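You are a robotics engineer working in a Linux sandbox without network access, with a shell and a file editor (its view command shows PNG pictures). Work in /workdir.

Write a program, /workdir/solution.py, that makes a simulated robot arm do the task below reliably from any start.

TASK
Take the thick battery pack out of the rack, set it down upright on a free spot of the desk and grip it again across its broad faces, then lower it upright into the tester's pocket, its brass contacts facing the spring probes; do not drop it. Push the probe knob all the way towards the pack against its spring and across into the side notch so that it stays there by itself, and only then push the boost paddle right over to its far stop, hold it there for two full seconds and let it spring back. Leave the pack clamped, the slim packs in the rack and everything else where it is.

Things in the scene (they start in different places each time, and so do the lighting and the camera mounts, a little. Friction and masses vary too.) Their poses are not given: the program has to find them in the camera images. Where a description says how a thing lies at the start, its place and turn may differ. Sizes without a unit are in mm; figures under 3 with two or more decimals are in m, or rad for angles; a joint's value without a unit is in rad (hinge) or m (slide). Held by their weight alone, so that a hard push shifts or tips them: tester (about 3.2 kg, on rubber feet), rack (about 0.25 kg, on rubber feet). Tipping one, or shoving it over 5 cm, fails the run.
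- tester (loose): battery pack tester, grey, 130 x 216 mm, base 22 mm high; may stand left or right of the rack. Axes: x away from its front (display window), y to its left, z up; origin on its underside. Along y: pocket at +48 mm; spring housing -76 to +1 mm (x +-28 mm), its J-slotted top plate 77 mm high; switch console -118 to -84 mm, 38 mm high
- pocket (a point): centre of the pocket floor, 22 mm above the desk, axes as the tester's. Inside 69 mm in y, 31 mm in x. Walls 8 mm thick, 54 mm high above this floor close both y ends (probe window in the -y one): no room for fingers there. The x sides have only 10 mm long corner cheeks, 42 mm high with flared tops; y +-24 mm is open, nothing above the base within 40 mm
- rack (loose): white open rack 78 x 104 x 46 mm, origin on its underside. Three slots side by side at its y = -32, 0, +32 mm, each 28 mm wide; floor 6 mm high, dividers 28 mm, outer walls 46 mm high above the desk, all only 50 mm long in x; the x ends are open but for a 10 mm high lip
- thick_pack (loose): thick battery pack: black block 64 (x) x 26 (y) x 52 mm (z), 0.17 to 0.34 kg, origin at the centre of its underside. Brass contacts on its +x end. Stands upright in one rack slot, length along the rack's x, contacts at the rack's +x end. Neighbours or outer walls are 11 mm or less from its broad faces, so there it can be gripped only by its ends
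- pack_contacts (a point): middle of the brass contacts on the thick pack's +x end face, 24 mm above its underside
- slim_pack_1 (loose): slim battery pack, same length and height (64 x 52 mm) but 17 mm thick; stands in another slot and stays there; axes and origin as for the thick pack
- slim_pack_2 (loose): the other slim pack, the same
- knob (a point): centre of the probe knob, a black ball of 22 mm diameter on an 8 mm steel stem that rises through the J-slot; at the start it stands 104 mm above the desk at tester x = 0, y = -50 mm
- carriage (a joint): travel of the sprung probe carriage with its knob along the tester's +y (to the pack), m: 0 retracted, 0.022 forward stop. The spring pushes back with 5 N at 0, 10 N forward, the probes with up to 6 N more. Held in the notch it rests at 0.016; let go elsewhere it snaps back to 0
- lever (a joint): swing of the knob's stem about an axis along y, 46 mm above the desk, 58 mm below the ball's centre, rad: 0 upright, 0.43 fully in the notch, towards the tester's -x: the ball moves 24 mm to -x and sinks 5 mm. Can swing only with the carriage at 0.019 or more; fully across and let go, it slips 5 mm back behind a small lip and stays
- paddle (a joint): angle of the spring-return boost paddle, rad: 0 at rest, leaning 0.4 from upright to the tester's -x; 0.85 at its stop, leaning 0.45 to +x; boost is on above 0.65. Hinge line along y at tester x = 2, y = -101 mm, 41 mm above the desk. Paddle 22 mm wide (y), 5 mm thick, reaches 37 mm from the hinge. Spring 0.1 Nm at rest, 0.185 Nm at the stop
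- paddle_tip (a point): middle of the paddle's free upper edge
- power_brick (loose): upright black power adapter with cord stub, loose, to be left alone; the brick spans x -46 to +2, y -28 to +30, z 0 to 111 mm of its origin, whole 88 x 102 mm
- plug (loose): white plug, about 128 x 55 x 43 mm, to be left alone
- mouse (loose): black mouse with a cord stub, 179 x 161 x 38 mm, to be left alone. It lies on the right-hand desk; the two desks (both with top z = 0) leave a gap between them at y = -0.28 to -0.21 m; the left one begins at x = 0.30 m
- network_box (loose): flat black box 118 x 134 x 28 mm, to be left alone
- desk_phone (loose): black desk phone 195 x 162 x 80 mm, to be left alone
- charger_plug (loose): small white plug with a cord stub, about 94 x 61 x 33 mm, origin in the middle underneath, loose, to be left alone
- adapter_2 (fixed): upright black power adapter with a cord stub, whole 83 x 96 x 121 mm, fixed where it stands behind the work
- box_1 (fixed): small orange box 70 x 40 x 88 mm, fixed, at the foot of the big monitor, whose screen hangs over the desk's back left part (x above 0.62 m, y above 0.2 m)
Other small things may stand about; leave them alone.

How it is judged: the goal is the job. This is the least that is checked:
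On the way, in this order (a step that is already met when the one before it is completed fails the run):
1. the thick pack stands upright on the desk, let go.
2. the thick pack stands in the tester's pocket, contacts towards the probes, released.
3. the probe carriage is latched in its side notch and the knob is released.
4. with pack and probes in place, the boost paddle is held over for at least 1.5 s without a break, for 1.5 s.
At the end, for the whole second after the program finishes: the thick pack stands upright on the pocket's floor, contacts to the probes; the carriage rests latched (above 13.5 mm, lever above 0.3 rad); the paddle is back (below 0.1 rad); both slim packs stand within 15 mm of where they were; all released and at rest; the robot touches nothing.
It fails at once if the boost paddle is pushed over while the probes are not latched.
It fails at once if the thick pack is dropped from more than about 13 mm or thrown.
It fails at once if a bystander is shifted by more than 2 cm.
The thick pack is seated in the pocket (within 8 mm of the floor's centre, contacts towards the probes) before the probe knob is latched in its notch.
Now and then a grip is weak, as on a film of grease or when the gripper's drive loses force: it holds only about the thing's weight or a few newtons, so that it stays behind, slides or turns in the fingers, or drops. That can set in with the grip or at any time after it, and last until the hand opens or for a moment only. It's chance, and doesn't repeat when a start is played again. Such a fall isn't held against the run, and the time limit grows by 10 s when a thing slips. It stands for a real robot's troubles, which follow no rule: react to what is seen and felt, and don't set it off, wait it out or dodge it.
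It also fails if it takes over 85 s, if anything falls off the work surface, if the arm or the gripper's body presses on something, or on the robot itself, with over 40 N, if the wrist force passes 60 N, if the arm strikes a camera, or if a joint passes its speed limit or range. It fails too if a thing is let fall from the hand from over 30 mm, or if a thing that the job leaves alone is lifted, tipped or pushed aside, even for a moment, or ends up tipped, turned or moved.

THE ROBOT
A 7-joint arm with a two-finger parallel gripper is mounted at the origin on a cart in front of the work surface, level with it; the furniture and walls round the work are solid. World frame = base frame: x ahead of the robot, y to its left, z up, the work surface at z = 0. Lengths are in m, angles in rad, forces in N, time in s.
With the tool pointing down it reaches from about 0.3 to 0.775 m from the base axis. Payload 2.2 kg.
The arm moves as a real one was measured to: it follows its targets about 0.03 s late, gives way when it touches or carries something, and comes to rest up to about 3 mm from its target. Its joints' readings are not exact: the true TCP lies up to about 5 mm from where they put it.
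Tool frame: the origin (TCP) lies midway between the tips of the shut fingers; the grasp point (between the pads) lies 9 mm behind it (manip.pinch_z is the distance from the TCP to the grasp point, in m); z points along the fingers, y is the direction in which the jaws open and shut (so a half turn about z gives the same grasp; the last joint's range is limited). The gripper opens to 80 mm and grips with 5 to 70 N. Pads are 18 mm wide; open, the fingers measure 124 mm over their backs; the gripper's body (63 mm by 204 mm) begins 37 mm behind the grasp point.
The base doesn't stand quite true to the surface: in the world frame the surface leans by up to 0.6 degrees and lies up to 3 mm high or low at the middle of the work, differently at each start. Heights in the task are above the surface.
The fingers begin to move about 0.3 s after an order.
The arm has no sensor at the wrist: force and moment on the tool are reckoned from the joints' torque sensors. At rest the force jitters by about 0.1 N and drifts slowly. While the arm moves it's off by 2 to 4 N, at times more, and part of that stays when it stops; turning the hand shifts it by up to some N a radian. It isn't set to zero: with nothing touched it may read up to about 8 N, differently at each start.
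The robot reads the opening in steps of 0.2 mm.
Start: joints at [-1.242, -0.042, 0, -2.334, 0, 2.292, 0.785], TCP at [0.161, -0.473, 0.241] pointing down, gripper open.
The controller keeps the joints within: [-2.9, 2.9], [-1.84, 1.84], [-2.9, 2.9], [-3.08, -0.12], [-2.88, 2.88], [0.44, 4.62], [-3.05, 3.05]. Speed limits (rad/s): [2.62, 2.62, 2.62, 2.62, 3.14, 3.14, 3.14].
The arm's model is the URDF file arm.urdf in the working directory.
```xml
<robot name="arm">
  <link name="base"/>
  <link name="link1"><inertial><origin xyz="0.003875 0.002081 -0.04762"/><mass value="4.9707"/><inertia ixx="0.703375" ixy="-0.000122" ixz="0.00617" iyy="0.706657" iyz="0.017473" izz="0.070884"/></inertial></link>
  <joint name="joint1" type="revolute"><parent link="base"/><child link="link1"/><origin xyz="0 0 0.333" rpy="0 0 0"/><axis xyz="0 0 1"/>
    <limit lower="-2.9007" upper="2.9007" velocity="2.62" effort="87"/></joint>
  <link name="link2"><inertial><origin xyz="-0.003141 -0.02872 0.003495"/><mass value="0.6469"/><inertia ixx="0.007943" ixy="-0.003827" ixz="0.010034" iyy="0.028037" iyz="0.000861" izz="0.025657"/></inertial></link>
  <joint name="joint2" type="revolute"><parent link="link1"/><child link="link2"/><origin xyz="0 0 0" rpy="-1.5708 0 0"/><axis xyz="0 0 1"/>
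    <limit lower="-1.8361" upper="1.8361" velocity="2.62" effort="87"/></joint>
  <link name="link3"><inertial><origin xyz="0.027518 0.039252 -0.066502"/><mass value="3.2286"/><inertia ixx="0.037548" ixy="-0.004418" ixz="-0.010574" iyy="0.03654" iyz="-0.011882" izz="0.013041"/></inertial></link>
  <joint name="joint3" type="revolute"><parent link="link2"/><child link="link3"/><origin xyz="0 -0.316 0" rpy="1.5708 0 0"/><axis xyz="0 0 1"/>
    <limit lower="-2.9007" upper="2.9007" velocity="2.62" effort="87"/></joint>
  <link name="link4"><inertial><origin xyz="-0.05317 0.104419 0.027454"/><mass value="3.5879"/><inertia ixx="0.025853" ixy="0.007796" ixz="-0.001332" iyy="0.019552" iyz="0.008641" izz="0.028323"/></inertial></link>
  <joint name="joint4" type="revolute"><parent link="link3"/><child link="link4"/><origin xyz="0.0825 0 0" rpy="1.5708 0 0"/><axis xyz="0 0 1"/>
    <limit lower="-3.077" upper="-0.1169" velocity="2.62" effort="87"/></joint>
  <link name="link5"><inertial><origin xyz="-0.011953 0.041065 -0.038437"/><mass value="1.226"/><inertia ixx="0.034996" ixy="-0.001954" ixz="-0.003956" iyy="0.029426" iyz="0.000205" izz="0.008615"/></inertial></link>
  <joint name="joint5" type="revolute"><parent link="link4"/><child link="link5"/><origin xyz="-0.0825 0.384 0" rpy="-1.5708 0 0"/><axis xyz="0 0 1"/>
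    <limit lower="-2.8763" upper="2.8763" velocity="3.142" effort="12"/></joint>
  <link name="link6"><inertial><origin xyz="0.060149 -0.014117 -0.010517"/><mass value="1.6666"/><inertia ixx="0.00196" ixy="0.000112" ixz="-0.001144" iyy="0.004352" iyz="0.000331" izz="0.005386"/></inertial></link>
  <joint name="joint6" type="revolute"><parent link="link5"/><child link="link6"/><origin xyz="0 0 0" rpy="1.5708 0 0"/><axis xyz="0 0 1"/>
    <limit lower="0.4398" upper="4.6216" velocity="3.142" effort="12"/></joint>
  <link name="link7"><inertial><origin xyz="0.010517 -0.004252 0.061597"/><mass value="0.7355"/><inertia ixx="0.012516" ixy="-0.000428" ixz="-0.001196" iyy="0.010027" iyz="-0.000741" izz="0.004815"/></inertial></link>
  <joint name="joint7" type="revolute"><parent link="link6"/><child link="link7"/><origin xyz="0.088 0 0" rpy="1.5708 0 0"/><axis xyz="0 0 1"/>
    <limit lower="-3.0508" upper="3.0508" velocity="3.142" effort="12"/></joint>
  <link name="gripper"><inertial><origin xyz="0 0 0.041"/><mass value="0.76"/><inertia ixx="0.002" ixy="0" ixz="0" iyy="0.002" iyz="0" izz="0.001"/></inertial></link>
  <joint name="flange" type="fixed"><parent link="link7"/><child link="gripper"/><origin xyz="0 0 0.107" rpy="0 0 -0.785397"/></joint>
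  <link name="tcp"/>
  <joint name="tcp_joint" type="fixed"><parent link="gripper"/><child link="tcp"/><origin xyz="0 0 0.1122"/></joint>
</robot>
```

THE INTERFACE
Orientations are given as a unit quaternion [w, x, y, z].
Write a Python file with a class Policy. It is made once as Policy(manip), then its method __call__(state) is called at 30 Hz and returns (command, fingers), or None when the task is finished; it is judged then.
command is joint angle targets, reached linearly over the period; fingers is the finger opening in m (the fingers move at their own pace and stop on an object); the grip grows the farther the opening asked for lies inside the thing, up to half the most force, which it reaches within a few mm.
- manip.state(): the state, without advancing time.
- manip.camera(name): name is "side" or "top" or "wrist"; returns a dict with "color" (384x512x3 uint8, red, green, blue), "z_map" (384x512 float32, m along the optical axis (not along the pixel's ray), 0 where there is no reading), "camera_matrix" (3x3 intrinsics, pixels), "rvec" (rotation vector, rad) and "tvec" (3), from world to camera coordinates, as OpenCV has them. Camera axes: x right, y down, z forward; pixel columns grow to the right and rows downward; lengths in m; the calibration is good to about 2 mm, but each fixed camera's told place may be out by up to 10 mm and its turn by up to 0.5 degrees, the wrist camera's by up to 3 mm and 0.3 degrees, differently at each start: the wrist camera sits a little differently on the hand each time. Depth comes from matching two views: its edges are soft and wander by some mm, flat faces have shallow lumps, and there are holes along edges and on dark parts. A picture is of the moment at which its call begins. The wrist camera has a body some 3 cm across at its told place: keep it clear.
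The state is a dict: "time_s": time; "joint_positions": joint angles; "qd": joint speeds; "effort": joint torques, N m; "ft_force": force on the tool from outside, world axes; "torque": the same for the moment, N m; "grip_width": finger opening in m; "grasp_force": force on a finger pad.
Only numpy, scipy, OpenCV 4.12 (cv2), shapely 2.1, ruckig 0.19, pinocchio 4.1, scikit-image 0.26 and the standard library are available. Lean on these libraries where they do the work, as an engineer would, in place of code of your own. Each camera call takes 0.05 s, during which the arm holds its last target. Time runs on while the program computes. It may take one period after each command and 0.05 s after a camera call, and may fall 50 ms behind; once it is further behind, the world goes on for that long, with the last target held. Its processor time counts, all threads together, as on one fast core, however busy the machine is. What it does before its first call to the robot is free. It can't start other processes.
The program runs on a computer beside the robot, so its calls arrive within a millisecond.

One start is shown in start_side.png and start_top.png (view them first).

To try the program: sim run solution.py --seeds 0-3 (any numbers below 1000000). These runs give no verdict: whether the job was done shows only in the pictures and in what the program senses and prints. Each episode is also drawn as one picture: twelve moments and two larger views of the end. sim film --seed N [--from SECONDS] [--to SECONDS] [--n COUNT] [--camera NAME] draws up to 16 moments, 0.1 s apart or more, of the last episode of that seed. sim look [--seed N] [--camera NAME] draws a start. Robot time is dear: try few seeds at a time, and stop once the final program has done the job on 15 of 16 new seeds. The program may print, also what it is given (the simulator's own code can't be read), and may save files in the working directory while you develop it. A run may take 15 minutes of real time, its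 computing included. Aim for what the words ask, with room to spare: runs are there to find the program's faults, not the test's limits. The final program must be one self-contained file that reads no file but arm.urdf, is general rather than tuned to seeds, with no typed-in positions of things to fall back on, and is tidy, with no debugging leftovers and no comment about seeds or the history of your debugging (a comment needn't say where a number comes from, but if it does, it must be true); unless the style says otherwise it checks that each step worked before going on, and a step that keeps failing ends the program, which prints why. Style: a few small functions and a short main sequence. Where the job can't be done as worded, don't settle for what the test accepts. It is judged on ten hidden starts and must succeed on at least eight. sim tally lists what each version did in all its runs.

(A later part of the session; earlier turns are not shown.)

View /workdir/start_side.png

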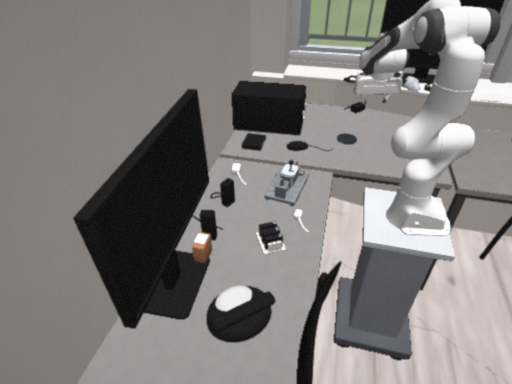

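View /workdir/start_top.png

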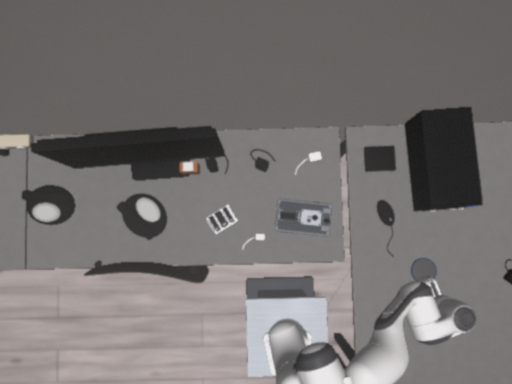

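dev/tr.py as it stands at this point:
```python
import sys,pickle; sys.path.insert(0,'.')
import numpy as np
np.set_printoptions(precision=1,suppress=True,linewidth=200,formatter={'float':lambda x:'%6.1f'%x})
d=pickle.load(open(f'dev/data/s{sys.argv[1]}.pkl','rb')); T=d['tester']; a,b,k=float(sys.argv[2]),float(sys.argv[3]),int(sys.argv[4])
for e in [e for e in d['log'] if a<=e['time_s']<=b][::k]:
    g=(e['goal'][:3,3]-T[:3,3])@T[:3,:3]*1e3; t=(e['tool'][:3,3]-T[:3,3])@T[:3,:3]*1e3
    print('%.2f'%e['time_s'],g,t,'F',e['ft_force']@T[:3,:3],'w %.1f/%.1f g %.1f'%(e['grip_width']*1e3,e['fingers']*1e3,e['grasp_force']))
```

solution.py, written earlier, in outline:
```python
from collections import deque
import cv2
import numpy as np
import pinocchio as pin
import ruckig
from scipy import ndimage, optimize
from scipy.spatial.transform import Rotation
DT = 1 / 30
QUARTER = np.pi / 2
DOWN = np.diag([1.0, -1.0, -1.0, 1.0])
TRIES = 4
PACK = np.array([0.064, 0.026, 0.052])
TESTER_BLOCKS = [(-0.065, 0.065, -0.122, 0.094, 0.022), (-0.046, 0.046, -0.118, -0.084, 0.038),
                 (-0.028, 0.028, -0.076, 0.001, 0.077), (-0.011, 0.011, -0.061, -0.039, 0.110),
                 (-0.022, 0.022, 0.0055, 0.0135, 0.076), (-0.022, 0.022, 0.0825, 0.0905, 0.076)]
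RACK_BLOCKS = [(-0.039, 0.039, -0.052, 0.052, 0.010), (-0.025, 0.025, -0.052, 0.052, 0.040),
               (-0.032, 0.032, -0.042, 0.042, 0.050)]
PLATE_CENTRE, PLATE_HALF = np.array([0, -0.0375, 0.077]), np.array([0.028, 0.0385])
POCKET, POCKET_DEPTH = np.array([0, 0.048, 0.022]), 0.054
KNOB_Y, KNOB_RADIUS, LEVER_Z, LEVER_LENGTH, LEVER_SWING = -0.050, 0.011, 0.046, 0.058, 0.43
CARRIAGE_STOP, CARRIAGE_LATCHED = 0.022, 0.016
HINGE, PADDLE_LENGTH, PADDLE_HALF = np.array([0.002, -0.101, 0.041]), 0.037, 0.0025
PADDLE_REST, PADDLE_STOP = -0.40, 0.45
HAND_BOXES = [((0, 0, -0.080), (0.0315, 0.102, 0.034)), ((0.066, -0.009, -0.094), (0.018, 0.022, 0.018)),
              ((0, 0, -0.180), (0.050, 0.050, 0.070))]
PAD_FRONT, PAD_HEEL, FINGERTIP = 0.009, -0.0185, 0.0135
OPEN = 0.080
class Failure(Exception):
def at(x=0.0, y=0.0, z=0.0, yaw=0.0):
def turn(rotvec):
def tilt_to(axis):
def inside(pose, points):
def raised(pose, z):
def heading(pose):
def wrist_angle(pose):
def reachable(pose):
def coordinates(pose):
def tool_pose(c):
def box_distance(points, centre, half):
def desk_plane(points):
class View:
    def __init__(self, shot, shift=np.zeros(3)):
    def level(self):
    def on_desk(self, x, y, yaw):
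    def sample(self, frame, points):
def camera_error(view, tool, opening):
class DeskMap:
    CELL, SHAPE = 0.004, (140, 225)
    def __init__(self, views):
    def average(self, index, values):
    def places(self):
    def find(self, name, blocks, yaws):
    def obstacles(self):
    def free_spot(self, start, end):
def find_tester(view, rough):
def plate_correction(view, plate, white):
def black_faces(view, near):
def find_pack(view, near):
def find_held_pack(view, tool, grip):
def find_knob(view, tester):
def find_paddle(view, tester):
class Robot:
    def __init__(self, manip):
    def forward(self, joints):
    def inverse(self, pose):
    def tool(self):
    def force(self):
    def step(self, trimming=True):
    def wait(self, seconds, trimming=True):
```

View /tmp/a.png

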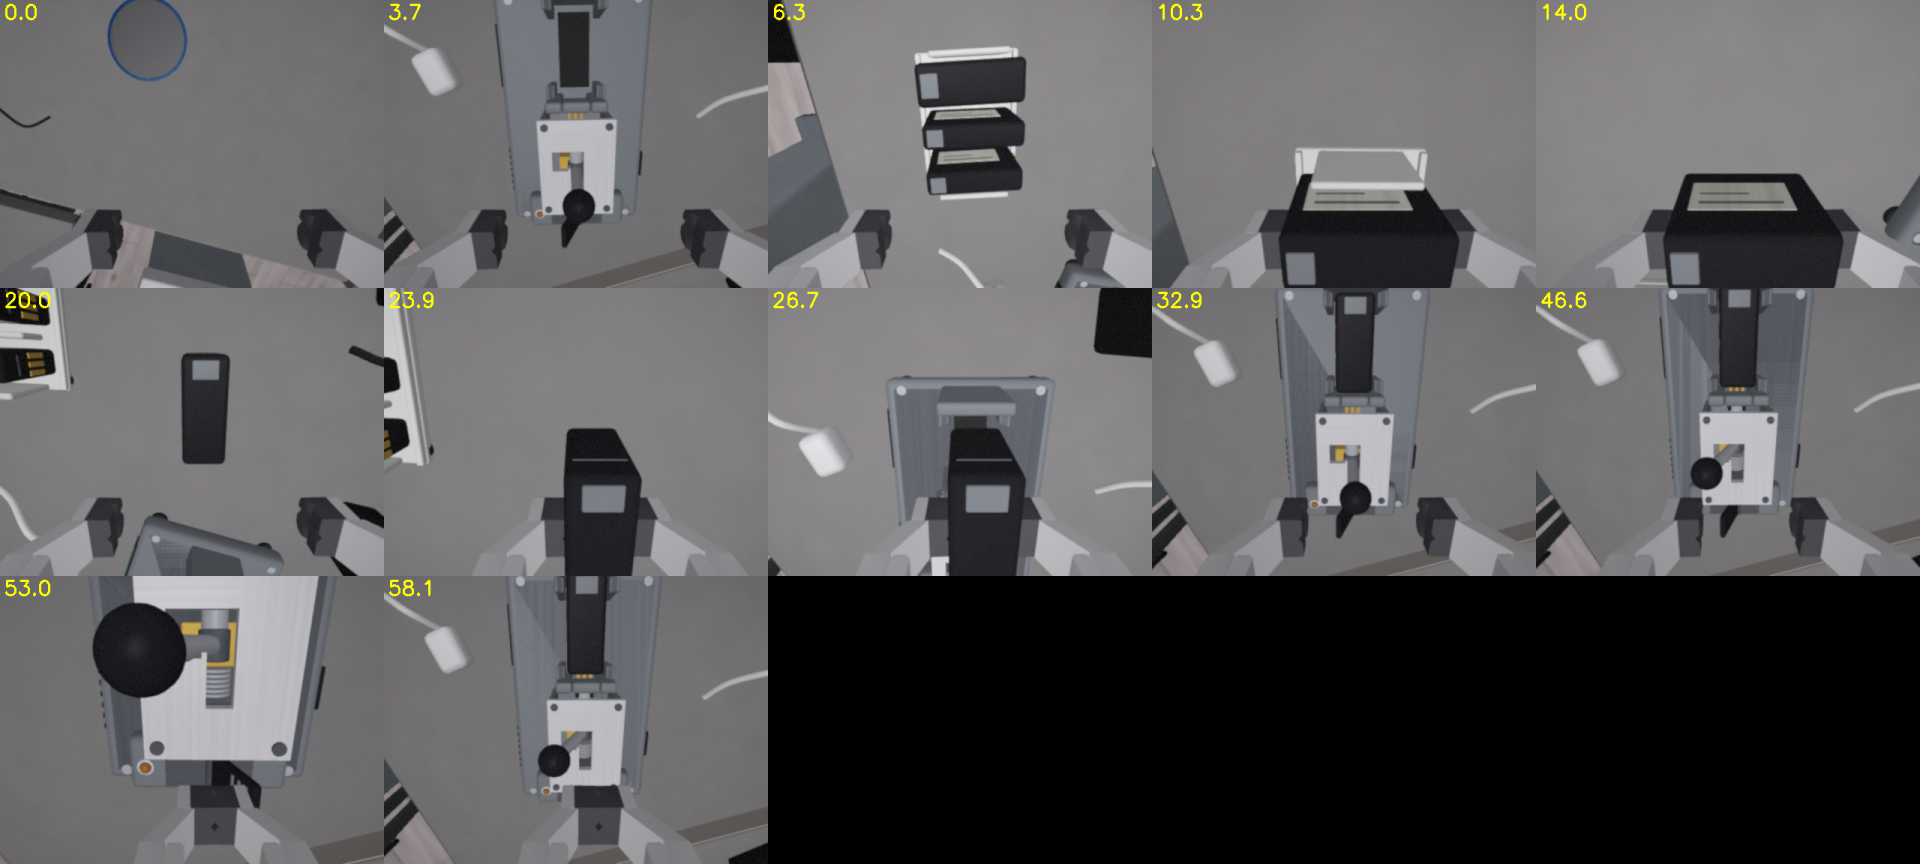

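```bash
cd /workdir; cat > dev/t2.py <<'E'
import sys,pickle,glob,time; sys.path.insert(0,'.')
from solution import *
np.set_printoptions(precision=0,suppress=True,linewidth=160)
for line in open('dev/ids.txt'):
    sd,n=line.split(); d=pickle.load(open(f'dev/data/top_{n}.pkl','rb')); m=DeskMap([View(c) for c in d['top']])
    R=m.find("rack", RACK_BLOCKS, np.radians(np.arange(-90, 90, 6)))
    j=Job(None); o=m.obstacles(); j.obstacles=o[o[:,2]>.07]
    c=np.array([[j.clearance(R@at(0,y,z,s*QUARTER)@DOWN)*1e3 if reachable(R@at(0,y,z,s*QUARTER)@DOWN) else -99 for y in (-.032,0,.032)] for s in (1,-1) for z in (.032,.042)])
    if c[0].min()<15: print(sd,np.degrees(heading(R)),c.tolist().__class__(np.round(c).tolist()))
np.set_printoptions(precision=2)
for s in (0,3):
  d=pickle.load(open(f'dev/data/s{s}.pkl','rb'))
  for c in [c for c in d['shots'] if c['name']=='wrist'][6:8]:
    e=min(d['log'],key=lambda e:abs(e['time_s']-c['state']['time_s'])); T=e['tool']; v=View(c,-T[:3,:3]@d['err']); p=inside(T,v.points[v.valid])*1e3
    p=p[np.abs(p[:,1])<8]
    print('top',np.array([np.median(p[(np.abs(p[:,0]-x)<2)&(p[:,2]<-10)&(p[:,2]>-45),2]) for x in range(-10,30,4)]))
    print('side',np.array([np.median(p[(np.abs(p[:,2]-z)<2)&(p[:,0]>25)&(p[:,0]<40),0]) for z in range(-22,22,4)]))
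E
OMP_NUM_THREADS=1 python dev/t2.py; python dev/tr.py 3 40 46 3;  python dev/tr.py 3 53 55 3
```

```text
8 -18.000000000000004 [[26.0, 22.0, 3.0], [26.0, 25.0, 6.0], [-99.0, -99.0, -99.0], [-99.0, -99.0, -99.0]]
11 -48.00000000000001 [[9.0, -1.0, -1.0], [11.0, -1.0, -1.0], [9.0, -1.0, -1.0], [11.0, -1.0, -1.0]]
16 35.99999999999999 [[8.0, 8.0, 8.0], [18.0, 18.0, 18.0], [8.0, 8.0, 8.0], [18.0, 18.0, 18.0]]
21 -11.999999999999998 [[43.0, 12.0, -1.0], [43.0, 12.0, -1.0], [43.0, 12.0, -1.0], [43.0, 12.0, -1.0]]
26 -35.99999999999999 [[41.0, 11.0, 0.0], [42.0, 13.0, 0.0], [-99.0, 11.0, 0.0], [-99.0, 13.0, 0.0]]
27 -29.999999999999996 [[43.0, 13.0, -2.0], [44.0, 15.0, -0.0], [83.0, 53.0, 27.0], [86.0, 58.0, 29.0]]
top [-25.47 -25.6  -25.58 -25.6  -25.65 -25.63 -25.61 -25.94 -26.57 -26.57]
side [31.25 31.33 31.39 31.36 31.34 31.34 31.34 31.39 31.29 31.35 31.31]
top [-25.49 -25.56 -25.59 -25.57 -25.57 -25.58 -25.6  -25.92 -26.64 -26.6 ]
side [31.21 31.31 31.36 31.35 31.34 31.44 31.37 31.33 31.39 31.32 31.37]
top [-25.59 -25.74 -25.67 -25.72 -25.74 -25.75 -25.7  -25.99 -26.7  -26.76]
side [31.6  31.74 31.67 31.74 31.82 31.75 31.75 31.78 31.85 31.86 31.85]
top [-25.55 -25.72 -25.66 -25.68 -25.69 -25.72 -25.7  -25.97 -26.69 -26.69]
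side [31.58 31.67 31.7  31.7  31.74 31.79 31.76 31.77 31.73 31.78 31.76]
40.02 [  -3.3  -52.3   95.2] [  -3.1  -56.8   95.7] F [  -1.1   -5.5    1.7] w 20.4/14.0 g 35.0
40.12 [  -3.2  -50.8   95.2] [  -3.0  -56.3   95.7] F [  -1.1   -6.5    1.6] w 20.4/14.0 g 35.0
40.23 [  -3.2  -49.3   95.2] [  -2.9  -54.9   95.7] F [  -0.8   -6.4    1.6] w 20.4/14.0 g 35.0
40.33 [  -3.2  -47.8   95.2] [  -2.9  -53.3   95.7] F [  -1.3   -6.6    1.1] w 20.4/14.0 g 35.0
40.42 [  -3.1  -46.3   95.2] [  -2.9  -52.1   95.7] F [  -1.2   -7.6    1.1] w 20.4/14.0 g 35.0
40.52 [  -3.1  -44.8   95.2] [  -2.8  -50.9   95.7] F [  -1.4   -8.4    1.7] w 20.4/14.0 g 35.0
40.62 [  -3.1  -43.3   95.2] [  -2.8  -49.5   95.7] F [  -1.4   -8.2    1.9] w 20.4/14.0 g 35.0
40.73 [  -3.1  -41.8   95.2] [  -2.8  -48.2   95.7] F [  -2.1   -8.4    1.7] w 20.4/14.0 g 35.0
40.83 [  -3.0  -40.3   95.2] [  -2.7  -46.9   95.7] F [  -2.0   -8.3    2.0] w 20.4/14.0 g 35.0
40.92 [  -3.0  -38.8   95.2] [  -2.7  -45.7   95.7] F [  -2.2   -8.8    2.1] w 20.4/14.0 g 35.0
41.02 [  -3.0  -37.3   95.2] [  -2.6  -44.8   95.7] F [  -2.0   -9.7    2.7] w 20.4/14.0 g 35.0
41.12 [  -2.9  -35.8   95.2] [  -2.5  -43.5   95.7] F [  -2.2   -9.8    2.6] w 20.4/14.0 g 35.0
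41.23 [  -2.9  -34.3   95.2] [  -2.5  -42.4   95.8] F [  -2.0  -11.0    2.4] w 20.4/14.0 g 35.0
41.33 [  -2.9  -32.8   95.2] [  -2.4  -41.6   95.8] F [  -2.1  -11.3    2.1] w 20.4/14.0 g 35.0
41.42 [  -2.9  -31.3   95.2] [  -2.4  -40.4   95.8] F [  -1.2  -12.2    2.1] w 20.4/14.0 g 35.0
41.52 [  -2.8  -29.8   95.2] [  -2.3  -39.4   95.8] F [  -1.9  -12.5    2.1] w 20.4/14.0 g 35.0
41.62 [  -2.8  -28.3   95.2] [  -2.2  -38.4   95.8] F [  -1.7  -12.9    2.5] w 20.4/14.0 g 35.0
41.73 [  -2.8  -26.8   95.2] [  -2.1  -37.4   95.8] F [  -2.0  -13.8    2.8] w 20.4/14.0 g 35.0
41.83 [  -2.7  -25.3   95.2] [  -2.0  -36.3   95.8] F [  -1.9  -14.4    3.3] w 20.4/14.0 g 35.0
41.92 [  -2.7  -23.8   95.2] [  -2.0  -35.3   95.8] F [  -2.1  -15.3    3.7] w 20.4/14.0 g 35.0
42.02 [  -2.7  -23.4   95.2] [  -1.9  -33.7   95.8] F [  -1.9  -14.2    3.1] w 20.4/14.0 g 35.0
42.12 [  -2.7  -23.4   95.2] [  -2.0  -32.2   95.8] F [  -1.6  -13.2    2.4] w 20.4/14.0 g 35.0
42.23 [  -2.7  -23.4   95.2] [  -2.1  -31.8   95.8] F [  -1.9  -13.2    2.2] w 20.4/14.0 g 35.0
42.33 [  -2.7  -23.4   95.2] [  -2.1  -31.9   95.8] F [  -2.0  -13.1    2.3] w 20.4/14.0 g 35.0
42.42 [  -4.0  -23.4   95.1] [  -2.0  -31.9   95.8] F [  -1.8  -13.1    2.1] w 20.4/14.0 g 35.0
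42.52 [  -6.4  -23.3   94.9] [  -2.4  -31.8   95.7] F [  -1.2  -13.6    5.1] w 20.4/14.0 g 35.0
42.62 [  -8.9  -23.3   94.7] [  -4.1  -31.6   95.6] F [  -0.8  -13.0    4.1] w 20.4/14.0 g 35.0
42.73 [ -11.4  -23.2   94.5] [  -6.7  -31.5   95.5] F [  -0.4  -13.2    4.5] w 20.4/14.0 g 35.0
42.83 [ -12.5  -23.2   94.4] [  -8.8  -31.4   95.3] F [   0.6  -12.6    4.2] w 20.4/14.0 g 35.0
42.92 [ -12.7  -23.2   94.3] [  -9.5  -31.4   95.2] F [   0.1  -12.9    3.6] w 20.4/14.0 g 35.0
43.02 [ -14.5  -23.2   93.8] [  -9.6  -31.4   95.2] F [   0.4  -12.8    4.1] w 20.4/14.0 g 35.0
43.12 [ -16.9  -23.1   93.2] [ -11.1  -31.2   94.9] F [   0.8  -12.4    4.6] w 20.4/14.0 g 35.0
43.23 [ -19.3  -23.1   92.6] [ -14.3  -30.9   94.2] F [   0.3  -12.4    6.2] w 20.4/14.0 g 35.0
43.33 [ -21.5  -23.1   92.0] [ -17.2  -30.8   93.4] F [  -0.8  -12.0    6.5] w 20.4/14.0 g 35.0
43.42 [ -22.1  -23.0   91.9] [ -19.1  -30.9   92.9] F [  -0.8  -12.4    5.4] w 20.4/14.0 g 35.0
43.52 [ -22.6  -23.0   91.6] [ -19.4  -30.9   92.8] F [  -0.4  -12.3    5.6] w 20.4/14.0 g 35.0
43.62 [ -24.7  -23.0   90.7] [ -19.7  -30.9   92.7] F [  -0.4  -12.4    6.6] w 20.4/14.0 g 35.0
43.73 [ -27.0  -22.9   89.7] [ -22.1  -30.9   91.8] F [  -1.8  -12.3    6.6] w 20.4/14.0 g 35.0
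43.83 [ -29.2  -22.9   88.6] [ -25.2  -30.8   90.5] F [  -3.1  -12.2    5.8] w 20.4/14.0 g 35.0
43.92 [ -30.9  -22.9   87.9] [ -27.7  -30.8   89.4] F [  -2.1  -11.7    6.4] w 20.4/14.0 g 35.0
44.02 [ -31.0  -22.9   87.8] [ -28.2  -30.6   89.1] F [  -1.5  -11.8    6.3] w 20.4/14.0 g 35.0
44.12 [ -31.0  -22.9   87.8] [ -28.3  -30.6   89.1] F [  -1.8  -11.8    6.3] w 20.4/14.0 g 35.0
44.23 [ -31.0  -22.9   87.8] [ -28.2  -30.7   89.1] F [  -1.8  -11.6    6.3] w 20.4/14.0 g 35.0
44.33 [ -31.0  -22.9   87.8] [ -28.2  -30.7   89.0] F [  -1.8  -11.7    6.5] w 20.4/14.0 g 35.0
44.42 [ -30.8  -24.0   87.9] [ -28.2  -30.7   89.0] F [  -1.9  -11.4    6.4] w 20.4/14.0 g 35.0
44.52 [ -30.4  -25.9   88.2] [ -28.2  -31.3   89.1] F [  -2.2  -10.9    6.0] w 20.4/14.0 g 35.0
44.62 [ -30.0  -27.9   88.4] [ -28.2  -32.8   89.1] F [  -2.3   -7.4    4.1] w 20.4/14.0 g 35.0
44.73 [ -29.6  -29.8   88.6] [ -27.9  -33.0   89.2] F [  -2.0   -5.7    3.4] w 20.4/14.0 g 35.0
44.83 [ -29.1  -31.8   88.8] [ -27.7  -33.3   89.3] F [  -1.8   -2.6    2.5] w 20.4/14.0 g 35.0
44.92 [ -28.7  -33.7   89.1] [ -27.4  -33.5   89.5] F [  -1.9   -0.1    1.5] w 20.4/14.0 g 35.0
45.02 [ -28.3  -35.7   89.3] [ -27.1  -33.7   89.6] F [  -2.2    2.7    0.8] w 20.4/14.0 g 35.0
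45.12 [ -27.9  -37.6   89.5] [ -26.9  -33.9   89.7] F [  -1.9    5.1   -0.4] w 20.4/14.0 g 35.0
45.23 [ -27.5  -39.5   89.8] [ -26.6  -34.1   89.8] F [  -1.5    7.5   -1.3] w 20.4/14.0 g 35.0
45.33 [ -27.2  -40.8   89.9] [ -26.3  -34.3   89.9] F [  -1.4   10.3   -2.0] w 20.4/14.0 g 35.0
45.42 [ -27.2  -40.9   89.9] [ -26.3  -34.3   89.9] F [  -1.2   10.7   -2.0] w 20.4/40.0 g 35.0
45.52 [ -27.2  -40.9   89.9] [ -26.3  -34.3   89.9] F [  -1.4   10.6   -2.1] w 20.4/40.0 g 35.0
45.62 [ -27.2  -40.9   89.9] [ -26.3  -34.3   89.9] F [  -1.0   10.7   -2.3] w 20.4/40.0 g 35.0
45.73 [ -27.2  -40.9   89.9] [ -26.3  -34.3   89.9] F [  -1.3   10.5   -2.3] w 20.4/40.0 g 35.0
45.83 [ -27.2  -40.9   89.9] [ -26.5  -36.4   89.8] F [  -2.3    4.6    1.2] w 26.6/40.0 g 1.5
45.92 [ -27.2  -40.9   89.9] [ -26.4  -40.3   89.7] F [  -1.2    0.6   -0.0] w 36.2/40.0 g 0.0
53.01 [ -25.4 -100.5   66.0] [ -29.8 -100.5   67.7] F [  -8.2   -3.4    4.7] w 0.5/0.0 g 2.6
53.11 [ -23.4 -100.5   66.0] [ -27.5 -100.6   68.5] F [  -7.8   -2.7    4.4] w 0.5/0.0 g 2.5
53.21 [ -21.4 -100.6   66.0] [ -25.3 -100.5   68.4] F [  -7.0   -2.5    3.8] w 0.5/0.0 g 2.4
53.31 [ -19.4 -100.6   66.0] [ -23.3 -100.5   67.8] F [  -7.1   -2.1    4.1] w 0.5/0.0 g 2.2
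53.41 [ -17.4 -100.6   66.0] [ -21.2 -100.5   67.7] F [  -7.1   -1.4    3.9] w 0.5/0.0 g 2.2
53.51 [ -15.4 -100.7   66.0] [ -19.1 -100.6   68.0] F [  -7.1   -2.1    2.9] w 0.5/0.0 g 2.1
53.61 [ -13.4 -100.7   66.0] [ -17.1 -100.6   68.1] F [  -7.3   -1.9    3.1] w 0.5/0.0 g 2.4
53.71 [ -11.4 -100.8   66.0] [ -15.5 -100.6   68.1] F [  -8.0   -1.9    4.2] w 0.5/0.0 g 2.7
53.81 [  -9.4 -100.8   66.0] [ -13.7 -100.6   68.1] F [  -8.0   -2.3    3.8] w 0.5/0.0 g 2.8
53.91 [  -7.4 -100.8   66.0] [ -11.7 -100.7   67.9] F [  -7.9   -1.7    3.5] w 0.5/0.0 g 2.9
54.01 [  -5.4 -100.9   66.0] [  -9.7 -100.7   67.7] F [  -8.0   -1.9    3.6] w 0.5/0.0 g 3.0
54.11 [  -3.4 -100.9   66.0] [  -8.0 -100.7   67.4] F [  -7.8   -2.3    3.5] w 0.5/0.0 g 3.0
54.21 [  -1.4 -100.9   66.0] [  -6.3 -100.8   67.1] F [  -8.0   -2.1    3.1] w 0.5/0.0 g 3.1
54.31 [   0.6 -101.0   66.0] [  -4.8 -100.8   66.7] F [  -8.1   -2.3    3.0] w 0.5/0.0 g 3.1
54.41 [   2.6 -101.0   66.0] [  -4.2 -100.8   66.5] F [ -12.0   -1.9    4.6] w 0.5/0.0 g 5.0
54.51 [   4.6 -101.1   66.0] [  -3.9 -100.8   66.6] F [ -13.7   -2.6    5.5] w 0.5/0.0 g 6.1
54.61 [   5.6 -101.1   66.0] [  -1.9 -100.7   66.6] F [ -12.8   -1.7    5.1] w 0.5/0.0 g 5.5
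54.71 [   5.6 -101.1   66.0] [  -0.0 -100.7   66.6] F [ -12.0   -1.5    5.2] w 0.5/0.0 g 5.4
54.81 [   5.6 -101.1   66.0] [  -0.0 -100.7   66.6] F [ -12.2   -1.7    5.4] w 0.5/0.0 g 5.2
54.91 [   5.6 -101.1   66.0] [  -0.0 -100.7   66.6] F [ -12.1   -1.5    5.4] w 0.5/0.0 g 5.2
```

```bash
cd /workdir; cat > dev/t3.py <<'E'
import sys,pickle; sys.path.insert(0,'.')
from solution import *
np.set_printoptions(precision=2,suppress=True,linewidth=160)
class M:
    def state(s): return d['log'][0]
for s in (0,3):
  d=pickle.load(open(f'dev/data/s{s}.pkl','rb'))
  for c in d['shots']:
    if c['tester'] is not None: print(round(c['state']['time_s'],1),c['tester'][:3,3]*1e3,np.degrees(heading(c['tester'])))
  print(d['tester'][:3,3]*1e3,np.degrees(heading(d['tester'])))
  r=Robot(M()); E=[];Tq=[]
  for e in d['log']:
    r.joints=r.inverse(e['goal']); q=np.array(e['joint_positions'])
    if np.abs(e['qd']).max()<.004:
        E.append(r.joints+e['trim']-q); Tq.append(e['effort']-pin.computeGeneralizedGravity(r.model,r.data,q))
  E=np.array(E);Tq=np.array(Tq)
  print([ (round(1/np.polyfit(Tq[:,j],E[:,j],1)[0]),round(np.corrcoef(Tq[:,j],E[:,j])[0,1],2)) for j in range(7)])
E
OMP_NUM_THREADS=1 python dev/t3.py;  python dev/tr.py 3 38.5 40 5
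```

```text
3.7 [534. -18.   0.] -19.999999999999996
6.3 [528.25 -10.76   3.01] -19.041741323307075
10.3 [528.25 -10.76   3.01] -19.041741323307075
14.0 [528.25 -10.76   3.01] -19.041741323307075
20.0 [528.25 -10.76   3.01] -19.041741323307075
23.9 [528.25 -10.76   3.01] -19.041741323307075
26.7 [528.25 -10.76   3.01] -19.041741323307075
32.9 [528.25 -10.76   3.01] -19.041741323307075
46.6 [528.17 -10.69   2.93] -19.009758238165748
53.0 [528.15 -10.83   2.91] -19.012085064338738
58.1 [528.15 -10.83   2.91] -19.012085064338738
[528.2  -10.67   2.96] -18.96834104433489
[(879, np.float64(0.61)), (358, np.float64(0.56)), (-6550, np.float64(-0.16)), (315, np.float64(0.82)), (647, np.float64(0.26)), (196, np.float64(0.72)), (-1517, np.float64(-0.02))]
4.1 [458. 294.   0.] 4.0
6.8 [456.76 307.57  -1.66] 3.6452178891629776
10.6 [456.76 307.57  -1.66] 3.6452178891629776
14.9 [456.76 307.57  -1.66] 3.6452178891629776
21.0 [456.76 307.57  -1.66] 3.6452178891629776
24.9 [456.76 307.57  -1.66] 3.6452178891629776
29.3 [456.76 307.57  -1.66] 3.6452178891629776
35.6 [456.76 307.57  -1.66] 3.6452178891629776
49.3 [456.75 307.65  -1.69] 3.6368219424607124
55.7 [456.32 315.05  -1.68] 3.6273951539264235
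60.7 [456.32 315.05  -1.68] 3.6273951539264235
[458.55 315.14  -1.68] 4.7159622354280035
[(565, np.float64(0.86)), (337, np.float64(0.67)), (1211, np.float64(0.68)), (360, np.float64(0.91)), (83, np.float64(0.91)), (234, np.float64(0.77)), (21, np.float64(0.8))]
38.52 [  -3.4  -57.3   95.2] [  -3.6  -57.4   95.6] F [  -0.9   -1.5   -0.0] w 40.1/40.0 g 0.0
38.69 [  -3.4  -57.3   95.2] [  -2.7  -57.0   95.7] F [  -0.3   -1.0    1.1] w 40.1/40.0 g 0.0
38.86 [  -3.4  -57.3   95.2] [  -2.8  -57.0   95.7] F [  -0.2   -1.1    0.4] w 40.1/40.0 g 0.0
39.02 [  -3.4  -57.3   95.2] [  -2.9  -57.1   95.7] F [  -0.7   -0.8    0.6] w 40.1/14.0 g 0.0
39.19 [  -3.4  -57.3   95.2] [  -2.9  -57.1   95.7] F [  -0.5   -0.8    0.6] w 40.1/14.0 g 0.0
39.36 [  -3.4  -57.3   95.2] [  -2.9  -57.1   95.7] F [  -0.3   -0.7    0.7] w 30.8/14.0 g 0.0
39.52 [  -3.4  -57.3   95.2] [  -2.9  -57.4   95.6] F [  -0.4   -0.3    1.7] w 20.4/14.0 g 35.0
39.69 [  -3.3  -57.1   95.2] [  -2.9  -57.3   95.6] F [  -0.6   -1.0    2.1] w 20.4/14.0 g 35.0
39.86 [  -3.3  -54.8   95.2] [  -2.9  -57.1   95.7] F [  -0.6   -2.9    2.0] w 20.4/14.0 g 35.0
```

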